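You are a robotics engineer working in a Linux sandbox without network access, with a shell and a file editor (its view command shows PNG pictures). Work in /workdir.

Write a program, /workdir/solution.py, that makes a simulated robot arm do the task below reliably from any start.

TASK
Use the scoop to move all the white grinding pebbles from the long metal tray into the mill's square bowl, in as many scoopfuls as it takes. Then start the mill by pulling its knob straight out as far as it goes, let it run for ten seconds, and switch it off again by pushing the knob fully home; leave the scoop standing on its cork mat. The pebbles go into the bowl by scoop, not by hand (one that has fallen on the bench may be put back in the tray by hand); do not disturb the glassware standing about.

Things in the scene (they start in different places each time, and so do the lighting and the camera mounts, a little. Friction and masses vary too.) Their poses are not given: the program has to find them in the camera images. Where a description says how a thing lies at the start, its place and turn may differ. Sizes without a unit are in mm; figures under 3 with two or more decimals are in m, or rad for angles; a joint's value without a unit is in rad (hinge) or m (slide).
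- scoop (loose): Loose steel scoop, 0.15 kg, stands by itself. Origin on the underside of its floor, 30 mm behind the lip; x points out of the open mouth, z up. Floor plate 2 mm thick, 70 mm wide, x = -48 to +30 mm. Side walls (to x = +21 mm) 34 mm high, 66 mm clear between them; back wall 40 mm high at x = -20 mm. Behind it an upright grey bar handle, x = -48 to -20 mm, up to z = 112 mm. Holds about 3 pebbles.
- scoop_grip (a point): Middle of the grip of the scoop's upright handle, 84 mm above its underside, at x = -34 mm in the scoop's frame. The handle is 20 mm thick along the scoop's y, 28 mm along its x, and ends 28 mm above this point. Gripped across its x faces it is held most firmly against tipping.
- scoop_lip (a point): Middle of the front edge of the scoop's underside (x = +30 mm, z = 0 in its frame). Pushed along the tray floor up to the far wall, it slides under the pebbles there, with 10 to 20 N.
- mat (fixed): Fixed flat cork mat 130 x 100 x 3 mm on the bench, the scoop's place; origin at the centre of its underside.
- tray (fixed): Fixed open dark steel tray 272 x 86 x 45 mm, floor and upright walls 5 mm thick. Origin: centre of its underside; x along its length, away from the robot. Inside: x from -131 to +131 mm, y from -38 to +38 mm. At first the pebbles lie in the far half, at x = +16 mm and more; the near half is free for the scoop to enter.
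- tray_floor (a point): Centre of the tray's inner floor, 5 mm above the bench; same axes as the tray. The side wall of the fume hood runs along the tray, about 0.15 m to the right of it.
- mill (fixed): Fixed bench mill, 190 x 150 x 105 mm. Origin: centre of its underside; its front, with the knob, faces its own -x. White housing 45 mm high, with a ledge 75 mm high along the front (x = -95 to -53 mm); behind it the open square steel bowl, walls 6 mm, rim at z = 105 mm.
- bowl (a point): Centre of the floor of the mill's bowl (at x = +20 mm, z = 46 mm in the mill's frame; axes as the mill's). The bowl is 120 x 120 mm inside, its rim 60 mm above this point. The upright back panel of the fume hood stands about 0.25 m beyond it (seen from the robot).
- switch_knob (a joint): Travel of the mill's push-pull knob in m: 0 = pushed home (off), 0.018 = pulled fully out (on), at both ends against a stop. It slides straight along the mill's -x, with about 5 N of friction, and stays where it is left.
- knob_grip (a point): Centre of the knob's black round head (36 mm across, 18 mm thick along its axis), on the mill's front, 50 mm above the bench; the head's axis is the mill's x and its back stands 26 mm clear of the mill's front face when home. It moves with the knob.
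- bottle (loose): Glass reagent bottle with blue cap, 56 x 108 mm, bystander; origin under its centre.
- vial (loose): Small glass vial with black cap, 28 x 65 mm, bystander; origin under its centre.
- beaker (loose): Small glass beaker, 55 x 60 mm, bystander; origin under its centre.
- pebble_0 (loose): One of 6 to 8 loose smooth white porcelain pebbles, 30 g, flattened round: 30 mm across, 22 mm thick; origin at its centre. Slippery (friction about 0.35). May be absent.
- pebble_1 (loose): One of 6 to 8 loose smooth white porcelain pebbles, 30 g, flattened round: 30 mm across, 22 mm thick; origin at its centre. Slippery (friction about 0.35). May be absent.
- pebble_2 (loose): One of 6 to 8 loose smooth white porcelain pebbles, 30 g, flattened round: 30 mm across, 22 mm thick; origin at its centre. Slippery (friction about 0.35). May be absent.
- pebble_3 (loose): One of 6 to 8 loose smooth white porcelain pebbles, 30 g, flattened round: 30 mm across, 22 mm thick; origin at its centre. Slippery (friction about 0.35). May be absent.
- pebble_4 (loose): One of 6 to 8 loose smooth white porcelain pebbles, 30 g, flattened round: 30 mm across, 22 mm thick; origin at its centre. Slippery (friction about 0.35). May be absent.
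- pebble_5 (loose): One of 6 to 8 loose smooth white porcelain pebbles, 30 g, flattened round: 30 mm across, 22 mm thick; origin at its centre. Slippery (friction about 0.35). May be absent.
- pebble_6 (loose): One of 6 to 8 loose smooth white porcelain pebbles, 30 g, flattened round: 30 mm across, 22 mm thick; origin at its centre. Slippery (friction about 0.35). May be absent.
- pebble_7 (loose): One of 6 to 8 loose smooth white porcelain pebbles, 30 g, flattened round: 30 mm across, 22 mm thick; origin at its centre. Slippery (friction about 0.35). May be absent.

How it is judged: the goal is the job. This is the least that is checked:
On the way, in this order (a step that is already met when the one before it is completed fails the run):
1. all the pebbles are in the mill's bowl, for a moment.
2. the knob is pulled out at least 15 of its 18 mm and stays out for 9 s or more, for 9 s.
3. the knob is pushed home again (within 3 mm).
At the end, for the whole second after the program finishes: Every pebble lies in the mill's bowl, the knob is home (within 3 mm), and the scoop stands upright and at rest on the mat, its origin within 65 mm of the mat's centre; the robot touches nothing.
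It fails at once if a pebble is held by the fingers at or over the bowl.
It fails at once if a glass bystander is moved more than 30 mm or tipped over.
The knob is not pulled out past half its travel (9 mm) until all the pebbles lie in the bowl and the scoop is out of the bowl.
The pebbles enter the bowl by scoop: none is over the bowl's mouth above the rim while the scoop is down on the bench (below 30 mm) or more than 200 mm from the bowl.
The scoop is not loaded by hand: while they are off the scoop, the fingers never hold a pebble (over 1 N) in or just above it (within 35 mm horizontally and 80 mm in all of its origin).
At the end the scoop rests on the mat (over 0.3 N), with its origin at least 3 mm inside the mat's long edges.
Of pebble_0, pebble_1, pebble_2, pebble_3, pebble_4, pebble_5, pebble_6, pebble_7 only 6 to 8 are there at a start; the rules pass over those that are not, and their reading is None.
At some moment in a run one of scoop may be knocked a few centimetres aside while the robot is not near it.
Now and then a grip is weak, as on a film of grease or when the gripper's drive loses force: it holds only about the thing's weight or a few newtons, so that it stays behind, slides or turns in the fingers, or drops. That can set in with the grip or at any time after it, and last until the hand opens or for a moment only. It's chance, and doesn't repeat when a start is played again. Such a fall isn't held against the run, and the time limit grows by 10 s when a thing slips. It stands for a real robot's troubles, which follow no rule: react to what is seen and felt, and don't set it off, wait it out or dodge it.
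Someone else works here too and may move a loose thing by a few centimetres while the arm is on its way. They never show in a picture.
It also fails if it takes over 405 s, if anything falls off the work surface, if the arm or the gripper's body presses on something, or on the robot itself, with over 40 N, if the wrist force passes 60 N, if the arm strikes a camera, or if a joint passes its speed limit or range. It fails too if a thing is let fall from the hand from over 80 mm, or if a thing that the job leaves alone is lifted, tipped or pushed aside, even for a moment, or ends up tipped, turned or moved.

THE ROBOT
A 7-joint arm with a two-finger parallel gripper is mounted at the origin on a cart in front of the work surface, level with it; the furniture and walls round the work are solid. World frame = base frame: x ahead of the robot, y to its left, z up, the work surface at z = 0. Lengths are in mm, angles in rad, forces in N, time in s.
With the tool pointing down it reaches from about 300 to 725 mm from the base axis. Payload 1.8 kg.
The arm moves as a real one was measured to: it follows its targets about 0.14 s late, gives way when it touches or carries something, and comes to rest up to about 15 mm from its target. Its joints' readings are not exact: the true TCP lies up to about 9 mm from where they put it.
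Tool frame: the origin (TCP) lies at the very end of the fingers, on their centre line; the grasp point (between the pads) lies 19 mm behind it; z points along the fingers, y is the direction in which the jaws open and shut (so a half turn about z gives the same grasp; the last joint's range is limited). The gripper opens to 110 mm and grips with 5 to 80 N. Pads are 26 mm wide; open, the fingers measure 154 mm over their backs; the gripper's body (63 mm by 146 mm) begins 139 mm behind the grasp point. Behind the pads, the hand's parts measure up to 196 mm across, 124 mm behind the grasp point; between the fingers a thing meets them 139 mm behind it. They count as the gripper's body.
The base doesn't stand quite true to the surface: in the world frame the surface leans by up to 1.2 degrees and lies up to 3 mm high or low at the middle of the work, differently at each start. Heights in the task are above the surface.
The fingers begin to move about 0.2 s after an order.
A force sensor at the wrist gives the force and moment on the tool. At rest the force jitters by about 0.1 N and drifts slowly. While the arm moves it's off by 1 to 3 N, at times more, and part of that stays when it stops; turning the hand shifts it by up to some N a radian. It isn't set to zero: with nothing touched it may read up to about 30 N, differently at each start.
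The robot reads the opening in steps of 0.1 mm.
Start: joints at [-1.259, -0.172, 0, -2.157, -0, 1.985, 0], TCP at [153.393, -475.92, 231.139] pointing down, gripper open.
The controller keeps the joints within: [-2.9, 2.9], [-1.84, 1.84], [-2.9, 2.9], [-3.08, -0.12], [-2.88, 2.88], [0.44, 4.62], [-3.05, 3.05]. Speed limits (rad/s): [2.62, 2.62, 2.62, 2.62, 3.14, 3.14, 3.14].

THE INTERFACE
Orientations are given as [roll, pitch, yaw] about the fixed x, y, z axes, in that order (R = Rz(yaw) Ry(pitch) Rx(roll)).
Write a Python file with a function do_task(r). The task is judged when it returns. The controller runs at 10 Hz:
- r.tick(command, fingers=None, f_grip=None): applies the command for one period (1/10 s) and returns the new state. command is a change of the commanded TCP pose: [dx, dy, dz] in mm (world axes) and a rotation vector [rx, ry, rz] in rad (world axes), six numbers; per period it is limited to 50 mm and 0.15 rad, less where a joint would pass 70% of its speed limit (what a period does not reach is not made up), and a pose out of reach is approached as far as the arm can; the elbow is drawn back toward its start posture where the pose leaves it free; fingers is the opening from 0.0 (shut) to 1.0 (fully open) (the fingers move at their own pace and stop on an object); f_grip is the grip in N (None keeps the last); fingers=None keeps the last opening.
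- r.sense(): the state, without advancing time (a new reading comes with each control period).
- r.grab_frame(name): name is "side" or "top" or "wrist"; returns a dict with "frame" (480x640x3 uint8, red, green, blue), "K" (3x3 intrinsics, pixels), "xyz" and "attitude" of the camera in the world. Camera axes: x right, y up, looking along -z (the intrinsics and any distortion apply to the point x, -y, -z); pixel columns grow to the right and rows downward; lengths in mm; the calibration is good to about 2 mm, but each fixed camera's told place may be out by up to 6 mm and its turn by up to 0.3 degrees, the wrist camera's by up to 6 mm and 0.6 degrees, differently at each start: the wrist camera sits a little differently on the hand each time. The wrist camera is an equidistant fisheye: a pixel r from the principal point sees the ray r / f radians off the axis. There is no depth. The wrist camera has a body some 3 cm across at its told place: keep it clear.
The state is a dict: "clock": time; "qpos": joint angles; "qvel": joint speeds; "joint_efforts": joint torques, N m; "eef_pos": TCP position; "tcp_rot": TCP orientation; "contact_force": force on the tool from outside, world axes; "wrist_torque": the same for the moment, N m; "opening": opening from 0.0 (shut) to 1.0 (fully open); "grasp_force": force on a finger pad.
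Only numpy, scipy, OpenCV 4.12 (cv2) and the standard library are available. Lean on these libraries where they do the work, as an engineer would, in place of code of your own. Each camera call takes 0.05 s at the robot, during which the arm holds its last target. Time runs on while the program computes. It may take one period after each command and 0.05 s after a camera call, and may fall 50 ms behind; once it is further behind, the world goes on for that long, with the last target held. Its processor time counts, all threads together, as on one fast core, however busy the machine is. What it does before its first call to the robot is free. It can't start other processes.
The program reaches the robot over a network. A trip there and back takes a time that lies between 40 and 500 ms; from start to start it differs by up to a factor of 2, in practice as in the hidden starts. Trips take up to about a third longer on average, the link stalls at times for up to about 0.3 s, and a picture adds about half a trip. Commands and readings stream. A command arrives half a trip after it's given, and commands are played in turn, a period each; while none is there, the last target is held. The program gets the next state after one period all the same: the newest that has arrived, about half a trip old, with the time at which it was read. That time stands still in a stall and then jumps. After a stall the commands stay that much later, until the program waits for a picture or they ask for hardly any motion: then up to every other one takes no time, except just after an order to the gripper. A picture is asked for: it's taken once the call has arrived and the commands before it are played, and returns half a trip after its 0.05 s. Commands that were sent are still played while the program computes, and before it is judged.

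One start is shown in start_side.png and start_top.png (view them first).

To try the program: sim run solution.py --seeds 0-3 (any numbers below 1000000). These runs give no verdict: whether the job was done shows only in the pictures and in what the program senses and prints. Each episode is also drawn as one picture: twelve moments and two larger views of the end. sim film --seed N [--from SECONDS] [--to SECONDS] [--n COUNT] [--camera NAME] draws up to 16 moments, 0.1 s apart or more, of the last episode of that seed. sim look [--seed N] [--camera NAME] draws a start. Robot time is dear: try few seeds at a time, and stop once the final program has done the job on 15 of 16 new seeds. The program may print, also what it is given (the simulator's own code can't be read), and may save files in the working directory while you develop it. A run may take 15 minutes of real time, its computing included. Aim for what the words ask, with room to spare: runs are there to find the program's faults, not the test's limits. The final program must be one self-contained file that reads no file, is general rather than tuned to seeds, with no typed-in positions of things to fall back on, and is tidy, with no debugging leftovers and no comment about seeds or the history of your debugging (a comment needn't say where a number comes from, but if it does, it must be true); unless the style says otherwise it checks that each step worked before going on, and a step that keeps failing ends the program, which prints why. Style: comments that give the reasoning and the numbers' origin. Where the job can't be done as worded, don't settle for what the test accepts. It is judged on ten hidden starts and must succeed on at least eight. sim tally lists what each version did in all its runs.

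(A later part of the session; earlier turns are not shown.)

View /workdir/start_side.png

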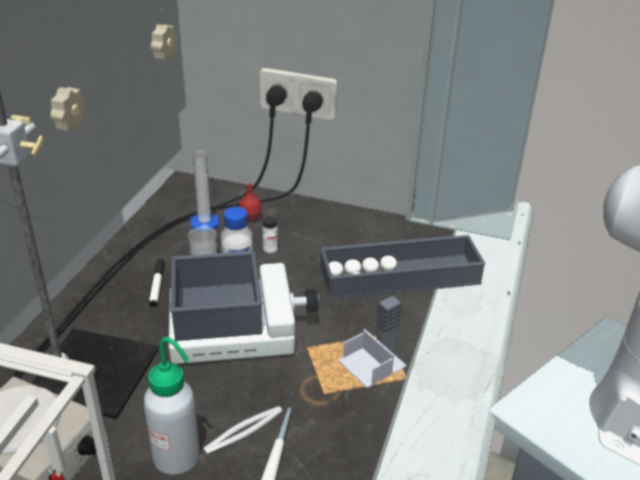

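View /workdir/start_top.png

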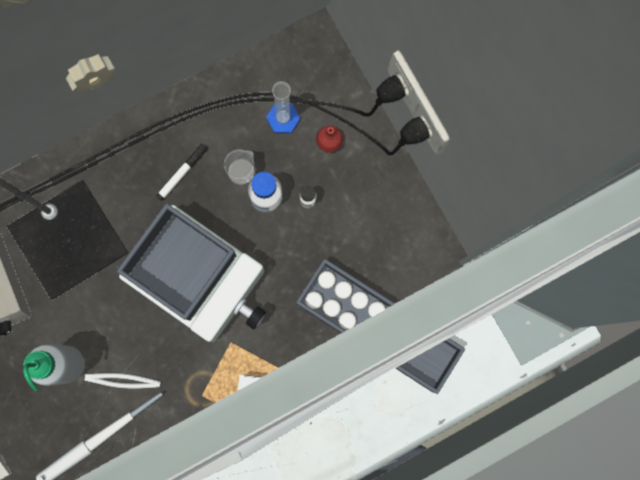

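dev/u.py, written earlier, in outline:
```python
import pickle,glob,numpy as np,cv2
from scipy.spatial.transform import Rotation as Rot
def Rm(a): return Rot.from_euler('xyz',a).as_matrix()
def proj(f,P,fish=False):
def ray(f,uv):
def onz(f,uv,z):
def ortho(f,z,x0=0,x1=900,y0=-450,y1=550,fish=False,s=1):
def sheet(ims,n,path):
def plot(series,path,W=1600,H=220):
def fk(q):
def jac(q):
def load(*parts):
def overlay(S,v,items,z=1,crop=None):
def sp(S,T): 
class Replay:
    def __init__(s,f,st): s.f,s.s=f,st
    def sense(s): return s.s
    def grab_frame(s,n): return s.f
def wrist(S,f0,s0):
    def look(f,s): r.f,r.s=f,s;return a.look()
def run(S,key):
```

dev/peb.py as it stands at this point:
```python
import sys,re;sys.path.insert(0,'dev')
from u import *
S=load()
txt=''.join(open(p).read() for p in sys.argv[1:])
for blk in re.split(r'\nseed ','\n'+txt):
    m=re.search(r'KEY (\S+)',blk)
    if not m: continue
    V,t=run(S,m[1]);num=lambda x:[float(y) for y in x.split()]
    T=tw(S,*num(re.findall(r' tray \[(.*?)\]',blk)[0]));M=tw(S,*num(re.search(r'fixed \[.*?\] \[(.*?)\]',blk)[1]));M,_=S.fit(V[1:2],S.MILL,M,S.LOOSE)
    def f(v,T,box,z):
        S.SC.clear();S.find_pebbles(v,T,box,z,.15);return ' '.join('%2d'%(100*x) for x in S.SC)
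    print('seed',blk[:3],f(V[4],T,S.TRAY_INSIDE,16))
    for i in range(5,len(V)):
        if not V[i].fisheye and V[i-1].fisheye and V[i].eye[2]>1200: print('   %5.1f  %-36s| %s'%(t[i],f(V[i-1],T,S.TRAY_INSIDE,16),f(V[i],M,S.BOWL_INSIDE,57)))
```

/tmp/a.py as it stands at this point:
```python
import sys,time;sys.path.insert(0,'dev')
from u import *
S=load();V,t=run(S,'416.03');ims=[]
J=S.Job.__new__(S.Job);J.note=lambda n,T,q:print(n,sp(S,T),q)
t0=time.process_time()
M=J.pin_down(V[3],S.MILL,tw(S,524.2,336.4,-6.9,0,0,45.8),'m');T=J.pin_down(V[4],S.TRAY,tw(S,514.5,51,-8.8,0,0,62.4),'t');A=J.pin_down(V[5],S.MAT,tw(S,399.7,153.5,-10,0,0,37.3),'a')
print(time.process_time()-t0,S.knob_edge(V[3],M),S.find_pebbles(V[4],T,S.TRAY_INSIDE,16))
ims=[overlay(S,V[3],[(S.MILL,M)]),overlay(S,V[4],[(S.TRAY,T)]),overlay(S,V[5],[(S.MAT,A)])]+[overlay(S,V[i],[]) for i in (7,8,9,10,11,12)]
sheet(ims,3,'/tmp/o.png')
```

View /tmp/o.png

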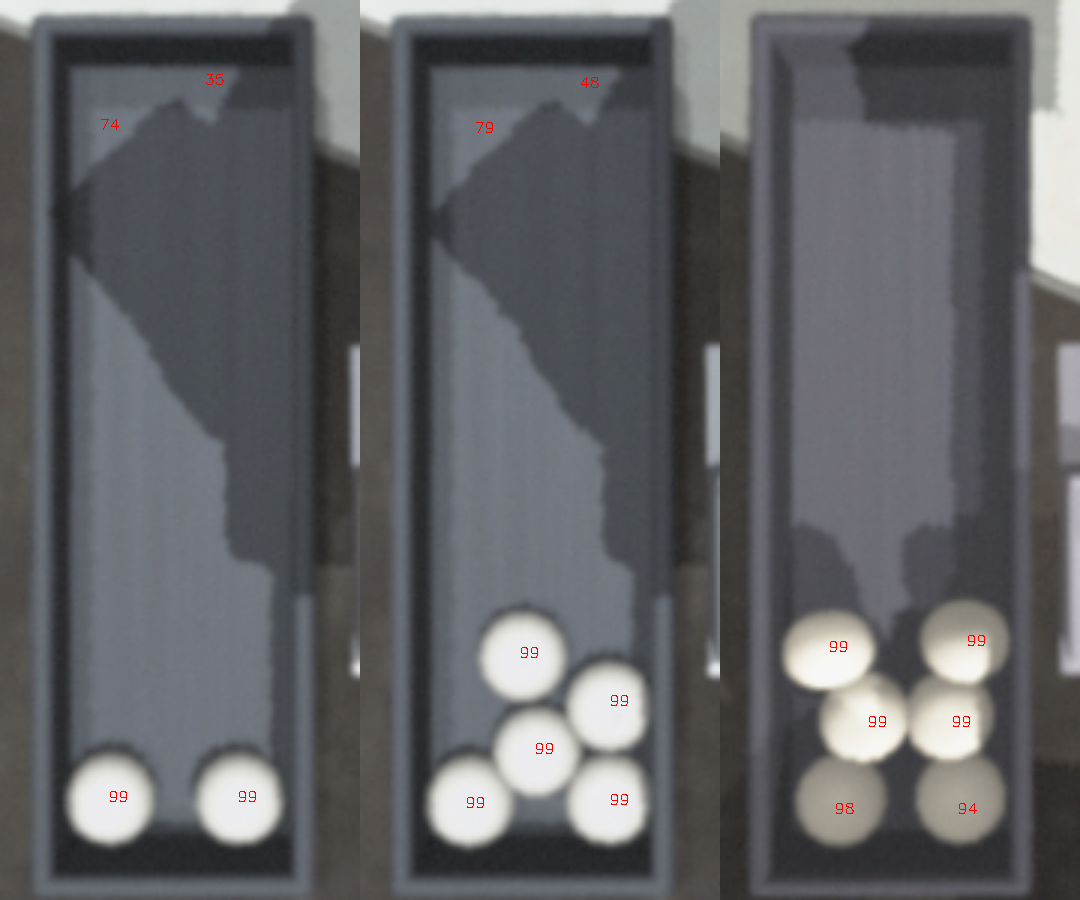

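```bash
cd /workdir; cat > /tmp/a.py <<'E'
import sys,re;sys.path.insert(0,'dev')
from u import *
S=load();R=[]
def f(v,T,box,z):
    S.SC.clear()
    for p,s in zip(S.find_pebbles(v,T,box,z,.2),S.SC):
        c=v.plan(T,p[0]+np.arange(-5,6.),p[1]+np.arange(-5,6.),z)[0].mean((0,1));R.append((s,*c))
for blk in re.split(r'\nseed ','\n'+open('/tmp/run1.txt').read()):
    m=re.search(r'KEY (\S+)',blk)
    if not m: continue
    V,t=run(S,m[1]);num=lambda x:[float(y) for y in x.split()]
    T=tw(S,*num(re.findall(r' tray \[(.*?)\]',blk)[0]));M=tw(S,*num(re.search(r'fixed \[.*?\] \[(.*?)\]',blk)[1]));M,_=S.fit(V[1:2],S.MILL,M,S.LOOSE)
    for i in range(5,len(V)):
        if not V[i].fisheye and V[i].eye[2]>1200: f(V[i-1],T,S.TRAY_INSIDE,16);f(V[i],M,S.BOWL_INSIDE,57)
for p in sorted(glob.glob('data/p0_*')):
    d=pickle.load(open(p,'rb'));V=[S.View(d['top']),S.View(d['side'])]
    T,q=S.locate(V,S.TRAY,(500,50,0),150,np.radians(np.arange(30,75,2.5)),3,S.LOOSE);f(V[0],T,(60,131,-38,38),16)
    M,q=S.locate(V,S.MILL,(520,340,0),50,np.radians(np.arange(30,75,2.5)),3,S.LOOSE);c=V[0].plan(M,np.arange(0,40.),np.arange(-20,20.),46)[0].reshape(-1,3);R.append((0,*np.percentile(c,90,0)))
R=np.array(R);im=np.full((600,1000,3),255,np.uint8)
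for s,r,g,b in R: cv2.circle(im,(int(min(r,g,b)*3.8),int(300-(b-r)*8)),3,(0,160,0) if s>.85 else (0,0,255) if s>0 else (255,0,0),-1)
for x in range(0,260,20): cv2.putText(im,str(x),(int(x*3.8),590),0,.4,0)
for y in range(-30,40,10): cv2.putText(im,str(y),(0,300-y*8),0,.4,0)
cv2.imwrite('/tmp/o.png',im)
E
python3 /tmp/a.py
```

View /tmp/o.png

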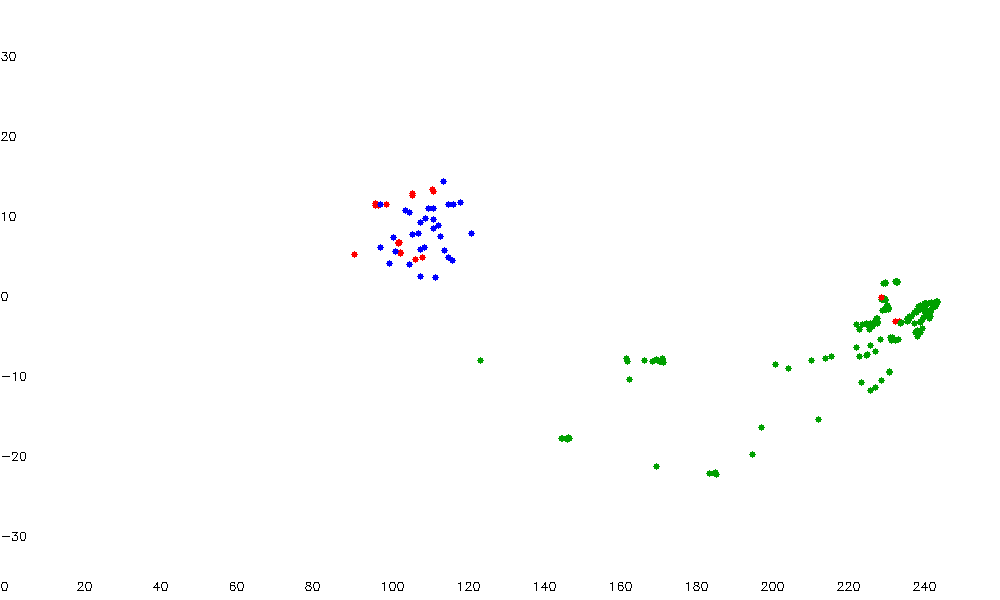

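```bash
cd /workdir; cat src/d_job.py; sed -n '/^def find_cork/,$p' src/b_vision.py; sim tally
```

```text
# ---------------------------------------------------------------- the job

# The tool in the scoop's frame. The jaws close across the handle's x faces, 9 mm below the named
# grip point so that more of the handle lies between the fingers. The camera is then on the scoop's
# right, where the hood's wall is; leaning the hand 8 degrees to the left takes it 28 mm further off.
GRIP = pose((-34, 0, 75), roll=-0.14) @ pose((0, 0, -19), yaw=-np.pi / 2, roll=np.pi)
LIP, HEEL = pose((30, 0, 0)), pose((-48, 0, 0))
CLEAR = 130.0                   # carrying height: over the bowl's rim (105) and the bottle (108)
DIG, CARRY, POUR = 0.05, -0.33, 0.7     # the scoop's pitch, nose down positive; pebbles slide at 0.34
KNOB_TRAVEL = 18.0
RUN_TIME = 10.0
TRAY_INSIDE, BOWL_INSIDE = (-131, 131, -38, 38), (-40, 80, -60, 60)
LOOSE = (3, 3, 8, 0.01, 0.01, 0.02)     # how far (1 sigma, as a twist) a fit may go from a coarse find
SURE = 0.55                     # right fits have 0.65 to 0.9 of their edges matched, wrong ones less


def level(T, z):
    return pose((T[0, 3], T[1, 3], z), heading(T))


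def azimuth(T):
    return np.arctan2(T[1, 3], T[0, 3])


def packed_front(pebbles):
    """x of the nearest pebble once all are pushed up the tray against its far wall and each other."""
    placed = []
    for _, y in sorted(map(tuple, pebbles), reverse=True):
        stops = [px - np.sqrt(30 ** 2 - (py - y) ** 2) for px, py in placed if abs(py - y) < 30]
        placed.append((min(stops + [131 - 15]), y))
    return min(x for x, _ in placed)


class Job:
    def __init__(self, r):
        self.r = r
        self.arm = Arm(r)
        self.held = inv(GRIP)           # the scoop in the tool frame, while it is gripped
        self.loaded = False             # whether the scoop may have pebbles on it
        self.started = None             # when the knob reached its outer stop

    def say(self, text):
        print(f'{self.arm.state["clock"]:5.1f} s: {text}')

    def note(self, *a):  # DEV
        print('      %.1f' % self.arm.state['clock'], *[np.round(untwist(x) * [1, 1, 1, 57.3, 57.3, 57.3], 1) if np.shape(x) == (4, 4) else x if isinstance(x, str) else np.round(np.array(x, float), 2).tolist() for x in a])  # DEV

    def fixed_view(self, name):
        return View(self.r.grab_frame(name))

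    def travel(self, goal):
        """Take the empty hand to `goal` at a height that clears the scoop's handle and the glass."""
        arm = self.arm
        for T in (arm.wanted, goal):
            if T[2, 3] < CLEAR + 20:
                arm.move(shifted(T, (0, 0, CLEAR + 25 - T[2, 3])), 150)
        arm.move(goal)

    # ------------------------------------------------------------ finding things

    def survey(self):
        """Rough poses from the fixed cameras, then exact ones, in the arm's own terms, from the wrist."""
        arm = self.arm
        views = [self.fixed_view('top'), self.fixed_view('side')]
        ahead = np.radians(np.arange(-45, 120, 2.5))
        reach = ((500, 50, 0), 360)     # the part of the bench that the arm can work on
        self.tray, _ = locate(views, TRAY, *reach, ahead, 3, LOOSE)
        self.mill, _ = locate(views, MILL, *reach, ahead, 3, LOOSE)
        self.mat, _ = locate(views, MAT, find_cork(views[1]), 35, ahead, 2, LOOSE)
        self.note('fixed', self.tray, self.mill, self.mat)  # DEV
        self.mill_from_top, _ = fit(views[:1], MILL, self.mill, LOOSE)

        self.enter_hood()
        view = self.look_at_mill()
        self.knob_home = knob_edge(view, self.mill)
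        self.note('knob', self.knob_home)  # DEV
        arm.move(level(self.tray, 110) @ pose((60, 85, 0)) @ GRIP)
        arm.rest()
        view = arm.look()
        self.tray = self.pin_down(view, TRAY, self.tray, 'tray')
        self.total = len(find_pebbles(view, self.tray, TRAY_INSIDE, 16))
        if not 6 <= self.total <= 8:
            raise Failure(f'{self.total} pebbles are seen in the tray, not 6 to 8')
        self.say(f'{self.total} pebbles in the tray')
        self.mat = self.pin_down(self.look_over(self.mat), MAT, self.mat, 'mat')
        self.scoop = self.mat

    def enter_hood(self):
        """The arm starts outside the hood's right post: draw the hand in, and swing it round."""
        arm = self.arm
        start = arm.tcp
        radius, height = 340, CLEAR + 60        # near the shortest reach, well inside the post
        first, last = azimuth(start), azimuth(self.mat)
        arm.move(pose((radius * np.cos(first), radius * np.sin(first), height), first, roll=np.pi), 130)
        for share in 0.5 - 0.5 * np.cos(np.linspace(0, np.pi, 28)[1:]):
            angle = first + share * (last - first)
            arm.step(pose((radius * np.cos(angle), radius * np.sin(angle), height), angle, roll=np.pi))

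    def pin_down(self, view, model, rough, name):
        """The pose of a fixed thing in a wrist picture; cameras and arm disagree by up to 20 mm."""
        yaws = heading(rough) + np.linspace(-0.05, 0.05, 7)
        T, quality = max((locate([view], model, (*rough[:2, 3], z), 30, yaws, 2, LOOSE)
                          for z in (-12, 0, 12)), key=lambda result: result[1])
        self.note(name, T, quality)  # DEV
        if quality < (0.4 if model is MAT else SURE):       # the scoop may hide much of the mat's edge
            raise Failure(f'the wrist camera does not find the {name}')
        return T

    def look_at_mill(self):
        self.travel(self.mill @ pose((-88, 0, 165), roll=np.pi))
        self.arm.rest()
        view = self.arm.look()
        self.mill = self.pin_down(view, MILL, self.mill, 'mill')
        return view

    def look_over(self, T):
        """A picture from above a place, with the fingers out of the way to its left."""
        self.travel(pose((T[0, 3], T[1, 3], T[2, 3] + 110), heading(self.tray)) @ pose((25, 25, 0)) @ GRIP)
        self.arm.rest()
        return self.arm.look()

    def find_scoop(self, view, near, reach):
        yaws = np.radians(np.arange(0, 360, 4))
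        return locate([view], SCOOP, near[:3, 3], reach, yaws, 2, (2, 2, 4, 0.015, 0.015, 0.03))

    def count(self):
        """The pebbles in the tray, seen with the scoop held to one side, and the number in the bowl."""
        arm = self.arm
        arm.move(self.tray @ pose((50, 85, CLEAR)), about=self.held @ LIP)
        arm.rest()
        view = arm.look()
        view.cover(SCOOP, view.tcp @ self.held)
        in_bowl = find_pebbles(self.fixed_view('top'), self.mill_from_top, BOWL_INSIDE, 57)
        return find_pebbles(view, self.tray, TRAY_INSIDE, 16), len(in_bowl)

    # ------------------------------------------------------------ handling the scoop

    def pick_scoop(self):
        arm = self.arm
        arm.jaws(JAW_SPAN)
        scoop, quality = self.find_scoop(self.look_over(self.scoop), self.scoop, 90)
        self.note('scoop', scoop, quality)  # DEV
        if quality < SURE:
            raise Upset('the scoop is not to be seen standing')
        # Look again from just above the handle, and once more round it: it may have been moved.
        for lift, gap in ((80, 75), (0, None)):
            self.scoop = scoop
            arm.tare()
            if not arm.move(shifted(scoop @ GRIP, (0, 0, lift)), 200 if lift else 60,
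                            stop=lambda: arm.force[2] > 6 and not lift):
                raise Upset('the fingers met something on their way down to the handle')
            arm.settle(2, 2)
            scoop, quality = fit([arm.look()], SCOOP, scoop, (2, 2, 3, 0.01, 0.01, 0.02))
            self.note('scoop', scoop, quality)  # DEV
            if quality < SURE or norm(difference(scoop, self.scoop)[:2]) > 6:
                raise Upset('the scoop has been moved')
            if gap:
                arm.jaws(gap)
        arm.jaws(0, GRIP_FORCE)
        arm.await_jaws()
        if not 23 < arm.gap < 30:           # the 28 mm handle reads 25.5 mm at full grip
            raise Upset(f'the jaws closed to {arm.gap:.0f} mm, not on the handle')
        self.held = inv(arm.tcp) @ scoop @ pose(((inv(scoop) @ arm.tcp @ inv(GRIP))[0, 3], 0, 0))
        arm.holding = True
        # A short lift first: if the scoop stays behind, it is still standing where it was.
        away = -self.mill[:3, 0] * max(0, 10 - self.knob_clearance(scoop, 0)) * (scoop[2, 3] < 30)
        arm.move(shifted(arm.wanted, away + (0, 0, 15)), 40)
        arm.rest()
        self.check_hold(arm.look())
        arm.move(level(arm.wanted @ self.held, CLEAR + self.tray[2, 3]), 130, about=self.held)

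    def check_hold(self, view):
        """Measure the scoop in the hand; raises if it has slid or turned. Returns its pose."""
        expected = view.tcp @ self.held
        scoop, quality = fit([view], SCOOP, expected, (1, 1.5, 2, 0.02, 0.008, 0.01))
        shift = untwist(inv(expected) @ scoop)
        self.note('held', inv(scoop) @ view.tcp @ inv(GRIP), quality)  # DEV
        if quality < SURE or norm(shift[:3]) > 5:
            raise Upset('the scoop has slipped in the fingers')
        self.held = inv(view.tcp) @ scoop
        return scoop

    def knob_clearance(self, scoop, reach):
        """Gap in plan between the scoop and the knob's head, widened by `reach` outward and sideways."""
        x, y = apply(inv(self.mill) @ scoop, SCOOP.mid[SCOOP.mid[:, 2] < 3])[:, :2].T
        return np.maximum(-139 - reach - x, abs(y) - 18 - reach).min()

    def parking_place(self):
        """On the mat, as near its middle as leaves room for the pulled knob and the fingers round it."""
        spots = [self.mat @ pose((x, y, 3)) for x in range(-20, 11, 5) for y in range(-15, 16, 5)]
        return min(spots, key=lambda T: norm(difference(T, self.mat)[:2])
                   + 5 * max(0, 10 - self.knob_clearance(T, KNOB_TRAVEL + 5)))

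    def set_down(self, place):
        """Lower the scoop until it is felt to stand, and let go."""
        arm = self.arm
        arm.move(shifted(place, (0, 0, 14)), 90, about=self.held, stop=lambda: arm.force[2] > 7)
        arm.rest()
        arm.tare()
        arm.move(shifted(place, (0, 0, -9)), 20, about=self.held, stop=lambda: arm.force[2] > 3)
        arm.holding = False
        arm.relax()
        self.scoop = level(arm.tcp @ self.held, place[2, 3])
        self.note('set', inv(place) @ arm.tcp @ self.held, arm.force)  # DEV
        self.let_go()

    def let_go(self):
        arm = self.arm
        arm.jaws(75)
        arm.await_jaws()
        arm.move(shifted(arm.wanted, (0, 0, 80)), 120)
        arm.jaws(JAW_SPAN)

    def park_scoop(self):
        arm = self.arm
        place = self.parking_place()
        now = arm.wanted @ self.held
        if norm(difference(now, place)[:2]) > 40:
            arm.move(level(now, max(now[2, 3], place[2, 3] + CLEAR)), 130, about=self.held)
            arm.move(shifted(place, (0, 0, CLEAR)), about=self.held)
        else:
            arm.move(shifted(place, (0, 0, max(now[2, 3] - place[2, 3], 14))), about=self.held)
        arm.rest()
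        arm.tare()
        self.set_down(place)

    def recover(self):
        """After an upset, get the scoop standing somewhere and the hand open above it."""
        arm = self.arm
        gripped, arm.holding = arm.holding, False
        arm.relax()
        arm.trim = np.zeros(6)
        arm.tare()
        lifted = gripped and norm(difference(arm.tcp @ self.held, self.scoop)[:3]) > 8
        if lifted:
            self.scoop = level(arm.tcp @ self.held, self.tray[2, 3] + 3)
        if lifted and arm.gap > EMPTY_GAP:
            x, y, z = (inv(self.tray) @ arm.tcp @ self.held)[:3, 3]
            if abs(y) < 6 and abs(x) < 110 and z < 45:
                self.set_down(self.tray @ pose((x, 0, 5)))
            else:
                self.park_scoop()
        else:
            self.let_go()

    # ------------------------------------------------------------ moving the pebbles

    def enter_tray(self, x):
        """Lower the lip to the tray's floor at x. There is 3 mm of play on either side, so scoop and
        tray are measured in one picture, from just above the rim, where most errors cancel."""
        arm = self.arm

        def go(z, speed, stop=None):
            return arm.move(self.tray @ pose((x, 0, z), pitch=DIG), speed, about=self.held @ LIP, stop=stop)

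        go(CLEAR - 10, 200)
        for _ in range(3):
            go(62, 100)
            arm.settle(2, 1)
            view = arm.look()
            scoop = self.check_hold(view)
            tray, quality = fit([view], TRAY, self.tray, (1.5, 1.5, 2, 0.005, 0.005, 0.005), [(SCOOP, scoop)])
            self.note('tray', tray, quality)  # DEV
            if quality > SURE:
                self.tray = tray
            go(54, 40)
            arm.settle(1, 3)
            arm.tare()
            # Pictures give heights to about 4 mm, and the lip must scrape the floor: find it by touch.
            if go(12, 40, stop=lambda: arm.force[2] > 4):
                go(-8, 14, stop=lambda: arm.force[2] > 2)
            arm.rest()
            self.note('down', self.lip(), arm.force)  # DEV
            if self.lip()[2, 3] < 14:
                self.tray = self.tray @ pose((0, 0, self.lip()[2, 3] - 5))
                go(4, 40)
                return
            self.say('the scoop met something above the floor of the tray')
            arm.relax()
        raise Upset('the scoop does not get down into the tray')

    def lip(self):
        """The lip's measured pose in the tray's frame."""
        return inv(self.tray) @ self.arm.tcp @ self.held @ LIP

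    def take_scoopful(self, pebbles):
        arm = self.arm
        # The lip comes down 12 mm short of the nearest pebble; the heel must clear the near wall.
        entry = min(pebbles[:, 0].min() - 27, 45)
        if entry < -48:
            raise Failure('a pebble lies too near the front of the tray for the scoop to get behind it')
        self.enter_tray(entry)
        lip, along = self.held @ LIP, self.tray[:3, 0]
        self.loaded = True
        # Push hard enough to get the lip under the first pebbles, then only gently until they are at
        # the back of the pan: more force there would squeeze the row up and over the walls.
        front = packed_front(pebbles)
        for goal, limit in ((front + 15, 20), (front + 36, 3)):
            distance = min(goal, 131) - self.lip()[0, 3]
            if distance > 3:
                arm.push(lip, along, distance, 35, limit, down=1.5)
                self.note('pushed', goal, self.lip())  # DEV
        # Lift almost level, so that what teeters on the lip drops back here. Then tip well back,
        # which makes safe what has stayed, and draw away from the far wall before passing the rim.
        x = self.lip()[0, 3]
        arm.move(self.tray @ pose((x - 3, 0, 32), pitch=-0.08), 30, 0.2, about=lip)
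        arm.wait(3)
        arm.move(self.tray @ pose((x - 88, 0, 35), pitch=CARRY), 50, 0.3, about=self.held @ HEEL)
        arm.move(self.tray @ pose((x - 88, 0, CLEAR), pitch=CARRY), 90, about=self.held @ HEEL)

    def pour(self, tilt=POUR):
        """Tip the scoop across the bowl, to the left: forward, the wrist would be out of reach."""
        arm = self.arm

        def go(y, z, pitch, speed, turn):
            arm.move(self.mill @ pose((20, y, z), np.pi / 2, pitch), speed, turn, about=self.held @ LIP)

        go(10, CLEAR + 25, CARRY, 170, 0.8)
        go(5, 125, 0.15, 100, 0.5)
        go(-5, 98, tilt, 100, 0.4)          # the lip ends just inside the bowl, to keep the drop short
        arm.wait(8)
        self.loaded = False
        self.note('poured', arm.state['qpos'])  # DEV
        go(0, CLEAR + 5, 0.2, 100, 0.7)

    def transfer(self):
        """Scoop until the tray is empty and all the pebbles are counted in the bowl."""
        if self.loaded:
            self.pour()
        idle = 0
        pebbles, in_bowl = self.count()
        while len(pebbles):
            self.say(f'{len(pebbles)} in the tray, {in_bowl} in the bowl')
            self.note('pebbles', pebbles)  # DEV
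            before = len(pebbles)
            self.take_scoopful(pebbles)
            self.pour()
            pebbles, in_bowl = self.count()
            idle = idle + 1 if len(pebbles) >= before else 0
            if idle == 3:
                raise Failure('three scoopfuls in a row came up empty')
        if in_bowl < self.total:
            self.pour(POUR + 0.2)           # one may be wedged in the pan
            pebbles, in_bowl = self.count()
        self.say(f'the tray is empty, {in_bowl} of {self.total} are in the bowl')
        return in_bowl >= self.total

    # ------------------------------------------------------------ the knob

    def knob_travel(self):
        return self.knob_home - knob_edge(self.arm.look(), self.mill)

    def shift_knob(self, target, not_before=0.0):
        """Move the knob to its stop at `target`, let go, and check by eye. Returns when it got there."""
        arm = self.arm
        direction = self.mill[:3, 0] * (-1 if target else 1)
        travel = self.knob_travel()
        for _ in range(4):
            # Pads across the head, its middle 12 mm from their tips, which stay over the scoop's walls.
            grasp = self.mill @ pose((-131 - travel, 0, 38), roll=np.pi)
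            arm.jaws(62)
            if arm.wanted[2, 3] > grasp[2, 3] + 20:
                arm.move(shifted(grasp, (0, 0, 85)))
                arm.settle(2, 2)
            arm.tare()
            if not arm.move(grasp, 50, stop=lambda: arm.force[2] > 6):
                raise Upset('the fingers met something on their way down to the knob')
            arm.settle(1.5, 2)
            while arm.state['clock'] < not_before - 1:      # closing the jaws takes the last second
                arm.wait(1)
            arm.tare()
            arm.jaws(0, 45)
            arm.await_jaws()
            self.note('knob gap', arm.gap, arm.force)  # DEV
            if not 22 < arm.gap < 40:       # the pads give a few mm on the 36 mm head
                raise Upset(f'the jaws closed to {arm.gap:.0f} mm, not on the knob')
            # The knob drags with about 5 N, so 13 N means that it is against its stop.
            arrived = arm.push(np.eye(4), direction, abs(target - travel) + 9, 18, 13)
            self.note('arrived', arrived)  # DEV
            arm.wait(2)
            arm.jaws(62)
            arm.await_jaws()
            travel = self.knob_travel()
            self.say(f'the knob is {travel:.1f} mm out')
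            if abs(travel - target) < 1.5:
                return arrived
        raise Failure(f'the knob does not go to {target:.0f} mm')

    def run_mill(self):
        self.tidy_scoop()
        view = self.look_at_mill()
        if self.started is None:
            if abs(knob_edge(view, self.mill) - self.knob_home) < 2:
                self.knob_home = knob_edge(view, self.mill)     # against the same fit as later readings
            self.started = self.shift_knob(KNOB_TRAVEL)
        self.shift_knob(0, not_before=self.started + RUN_TIME)
        self.let_go()

    # ------------------------------------------------------------ the whole

    def scoop_is_parked(self):
        scoop, quality = self.find_scoop(self.look_over(self.mat), self.scoop, 90)
        x, y, _ = (inv(self.mat) @ scoop)[:3, 3]
        self.note('parked', inv(self.mat) @ scoop, quality)  # DEV
        return quality > SURE and abs(x) < 32 and abs(y) < 24

    def persist(self, step):
        """Run a step until it gets through without an upset."""
        for _ in range(6):
            try:
                return step()
            except Upset as upset:
                self.say(upset)
                self.recover()
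        raise Failure('too many upsets in one step')

    def fill_bowl(self):
        self.pick_scoop()
        return self.transfer()

    def tidy_scoop(self):
        if self.arm.holding:
            self.park_scoop()
        for _ in range(3):
            if self.scoop_is_parked():
                return
            self.say('the scoop is out of its place')
            self.pick_scoop()
            self.park_scoop()
        raise Failure('the scoop does not stay on its mat')

    def run(self):
        self.survey()
        if not self.persist(self.fill_bowl):
            raise Failure('pebbles are missing')
        self.persist(self.run_mill)
        self.persist(self.tidy_scoop)
        self.say('done')


def do_task(r):
    try:
        Job(r).run()
    except (Failure, Upset) as reason:
        print('stopped:', reason)
def find_cork(view):
    """Centre of the largest cork-coloured patch on the bench within the arm's reach."""
    xs, ys = np.arange(200, 725, 3.0), np.arange(-500, 500, 3.0)
    hue, saturation, value = cv2.split(cv2.cvtColor(view.plan(np.eye(4), xs, ys, 3)[0], cv2.COLOR_RGB2HSV))
    cork = ((hue > 15) & (hue < 45) & (saturation > 0.35) & (value > 70)).astype(np.uint8)
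    cork = cv2.morphologyEx(cork, cv2.MORPH_OPEN, np.ones((3, 3)))      # drops thin stains
    cork = cv2.morphologyEx(cork, cv2.MORPH_CLOSE, np.ones((25, 25)))   # bridges the scoop
    count, _, stats, centres = cv2.connectedComponentsWithStats(cork)
    if count < 2:
        raise Failure('the cork mat is not in view')
    j, i = centres[1 + stats[1:, cv2.CC_STAT_AREA].argmax()]
    return np.array([xs[0] + 3 * i, ys[0] + 3 * j, 0])


def find_pebbles(view, T, box, z, least=0.55):
    """Centres, in frame T, of the pebbles within box (x0, x1, y0, y1) at height z, the clearest first.

    A pebble in shade is no brighter than lit steel, so it is told by shape: a core brighter than
    something 11 to 18 mm away in nearly every direction. Its dim flank gives that even beside another.
    """
    pad = 20
    xs, ys = np.arange(box[0] - pad, box[1] + pad + 1.0), np.arange(box[2] - pad, box[3] + pad + 1.0)
    image, valid = view.plan(T, xs, ys, z)
    shade = cv2.GaussianBlur(np.log(image.min(2) + 10), (0, 0), 0.8)

    def ring(radius, angle):
        i, j = pad + round(radius * np.cos(angle)), pad + round(radius * np.sin(angle))
        return shade[i:i + len(xs) - 2 * pad, j:j + len(ys) - 2 * pad]

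    angles = np.linspace(0, 2 * np.pi, 24, endpoint=False)
    core = np.array([np.minimum(ring(3, a), ring(7, a)) for a in angles])
    darkest = np.array([np.min([ring(r, a) for r in (11, 13, 15, 16.5, 18)], 0) for a in angles])
    contrast = np.sort(np.clip((core - darkest) / 0.12, -1, 1), 0)
    score = cv2.GaussianBlur(contrast[:5].mean(0), (0, 0), 1.5) * valid[pad:-pad, pad:-pad]
    score[core.mean(0) < np.log(95)] = 0        # even in shade a pebble is brighter than this
    found = []
    while score.max() > least:
        i, j = np.unravel_index(score.argmax(), score.shape)
        found.append((xs[i + pad], ys[j + pad]))
        SC.append(score.max())  # DEV
        cv2.circle(score, (int(j), int(i)), 17, 0, -1)
    return np.array(found).reshape(-1, 2)


SC = []  # DEV
def knob_edge(view, mill):
    """Where, along the mill's x, the bright stem seen from above ends at the knob's black head."""
    xs = np.arange(-108, -150, -0.25)
    image, valid = view.plan(mill, xs, np.arange(-3.0, 4), 57)
    shade = np.log(cv2.GaussianBlur(image.mean((1, 2))[:, None], (0, 0), 2)[:, 0] + 10)
    fall = (shade[:-8] - shade[8:]) * valid.all(1)[4:-4]
    if fall.max() < 0.25:
        raise Failure('the knob is not to be seen')
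    return xs[4 + fall.argmax()]


version 1, dev/probe0.py: 6 runs, on seeds 0-5; peak wrist force 0 N, highest fall 0 mm, largest shift of a thing to be left alone 0 mm
version 2, dev/probe0.py: 24 runs, on seeds 6-29; peak wrist force 0 N, highest fall 0 mm, largest shift of a thing to be left alone 0 mm
version 3, dev/probe1.py: 1 runs, on seeds 1; peak wrist force 1 N, highest fall 0 mm, largest shift of a thing to be left alone 0 mm
version 4, dev/probe2.py: 1 runs, on seeds 0; peak wrist force 1 N, highest fall 0 mm, largest shift of a thing to be left alone 0 mm
version 5, dev/run.py: 1 runs, on seeds 1; peak wrist force 2 N, highest fall 0 mm, largest shift of a thing to be left alone 0 mm
version 6, dev/run.py: 1 runs, on seeds 1; peak wrist force 2 N, highest fall 0 mm, largest shift of a thing to be left alone 0 mm
version 7, dev/run.py: 1 runs, on seeds 1; peak wrist force 9 N, highest fall 44 mm, largest shift of a thing to be left alone 0 mm
version 8, dev/run.py: 1 runs, on seeds 0; peak wrist force 36 N, highest fall 0 mm, largest shift of a thing to be left alone 0 mm
version 9, dev/run.py: 2 runs, on seeds 0,20; peak wrist force 15 N, highest fall 46 mm, largest shift of a thing to be left alone 0 mm
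version 10, dev/run.py: 6 runs, on seeds 20-25; peak wrist force 16 N, highest fall 50 mm, largest shift of a thing to be left alone 0 mm
The program as it stands hasn't run.
```

```bash
cd /workdir; python3 - <<'E'
s=open('src/b_vision.py').read()
a=s.index("def find_pebbles");b=s.index("def knob_edge")
s=s[:a]+'''def find_pebbles(view, T, box, z, least=0.55):
    """Centres, in frame T, of the pebbles within box (x0, x1, y0, y1) at height z, the clearest first.

    A pebble in shade is hardly brighter than lit steel, so it must pass on colour and on shape: a core
    brighter than something 11 to 18 mm away in every direction (beside another, its own dim flank).
    """
    pad = 20
    xs, ys = np.arange(box[0] - pad, box[1] + pad + 1.0), np.arange(box[2] - pad, box[3] + pad + 1.0)
    image, valid = view.plan(T, xs, ys, z)
    shade = cv2.GaussianBlur(np.log(image.min(2) + 10), (0, 0), 0.8)
    # Steel is bluish and pebbles are not: in pictures this is under 110 for steel, over 135 for pebbles.
    white = cv2.blur(image.min(2) - 2 * np.maximum(image[..., 2] - image[..., 0], -10), (9, 9)) > 120

    def ring(radius, angle):
        i, j = pad + round(radius * np.cos(angle)), pad + round(radius * np.sin(angle))
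        return shade[i:i + len(xs) - 2 * pad, j:j + len(ys) - 2 * pad]

    step = np.array([np.minimum(ring(3, a), ring(7, a)) - np.min([ring(r, a) for r in (11, 13, 15, 16.5, 18)], 0)
                     for a in np.linspace(0, 2 * np.pi, 24, endpoint=False)])
    weakest = np.clip(np.sort(step, 0)[:5] / 0.12, -1, 1).mean(0)
    # The second term only picks the middle of the patch on which the first is at its top.
    score = cv2.GaussianBlur(weakest + 0.1 * step.mean(0), (0, 0), 1.5) * (valid & white)[pad:-pad, pad:-pad]
    found = []
    while score.max() > least:
        i, j = np.unravel_index(score.argmax(), score.shape)
        found.append((xs[i + pad], ys[j + pad]))
        SC.append(score.max())  # DEV
        cv2.circle(score, (int(j), int(i)), 17, 0, -1)
    return np.array(found).reshape(-1, 2)


SC = []  # DEV
'''+s[b:]
open('src/b_vision.py','w').write(s)
E
python3 dev/peb.py /tmp/run1.txt
cat > /tmp/a.py <<'E'
import sys,re,time;sys.path.insert(0,'dev')
from u import *
S=load();ims=[]
for blk in re.split(r'\nseed ','\n'+open('/tmp/run1.txt').read()):
    m=re.search(r'KEY (\S+)',blk)
    if not m: continue
    V,t=run(S,m[1]);num=lambda x:[float(y) for y in x.split()]
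    T=tw(S,*num(re.findall(r' tray \[(.*?)\]',blk)[0]));M=tw(S,*num(re.findall(r' mill \[(.*?)\]',blk)[0]))
    for v in V[3:5]:
        v.cover(S.TRAY,T);v.cover(S.MILL,M);S.SC.clear();F=S.pose((*v.eye[:2],T[2,3]));t0=time.process_time()
        P=S.find_pebbles(v,F,(-250,250,-250,250),11,.6);im=overlay(S,v,[])
        for p,s in zip(P,S.SC): cv2.putText(im,'o%d'%(100*s),tuple(v.project(S.apply(F,[*p,11])).astype(int)),0,.6,(0,0,255),2)
        ims.append(cv2.resize(im,(480,360)))
print(time.process_time()-t0);sheet(ims,4,'/tmp/o.png')
E
python3 /tmp/a.py
```

View /tmp/o.png

```text
seed 20: 108 108 108 108 107 107
    26.9  108 108 108 108 107 107             | 
    57.0  108 107 107 107 106                 | 107
    85.8  108 107                             | 105 104 103 97
   112.6                                      | 107 106 105 105 103 98
seed 21: 112 110 110 110 109 108 107 107
    29.3  112 110 110 110 110 107 107 107     | 
    60.6  112 109 109 108 107 107 106         | 107
    94.9  111 109 109 107                     | 107 107 106 106
seed 22: 111 110 109 108 108 108 107
    28.4  112 110 109 109 108 108 108         | 
    60.2  111 110 108 107 105                 | 109 107
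    87.1  112 111                             | 109 107 106 106 105
   115.8                                      | 109 107 107 107 106 106 104
seed 23: 109 109 109 109 108 107 107
    24.7  109 109 109 108 108 107 107         | 
    53.9  108 107 107 106 105 100             | 109
    81.9  110 107 107                         | 108 107 107 106
seed 24: 113 111 110 109 107 107
    26.3  113 111 110 109 107 107             | 
    57.5  114 112                             | 111 107 107 107
    84.7                                      | 112 109 107 107 104 102
seed 25: 110 110 110 110 109 108
    26.5  110 110 109 109 109 109             | 
    55.2  110 109 109 109                     | 109 108
    83.9                                      | 109 109 108 107 106 105
0.08062395099999975
```

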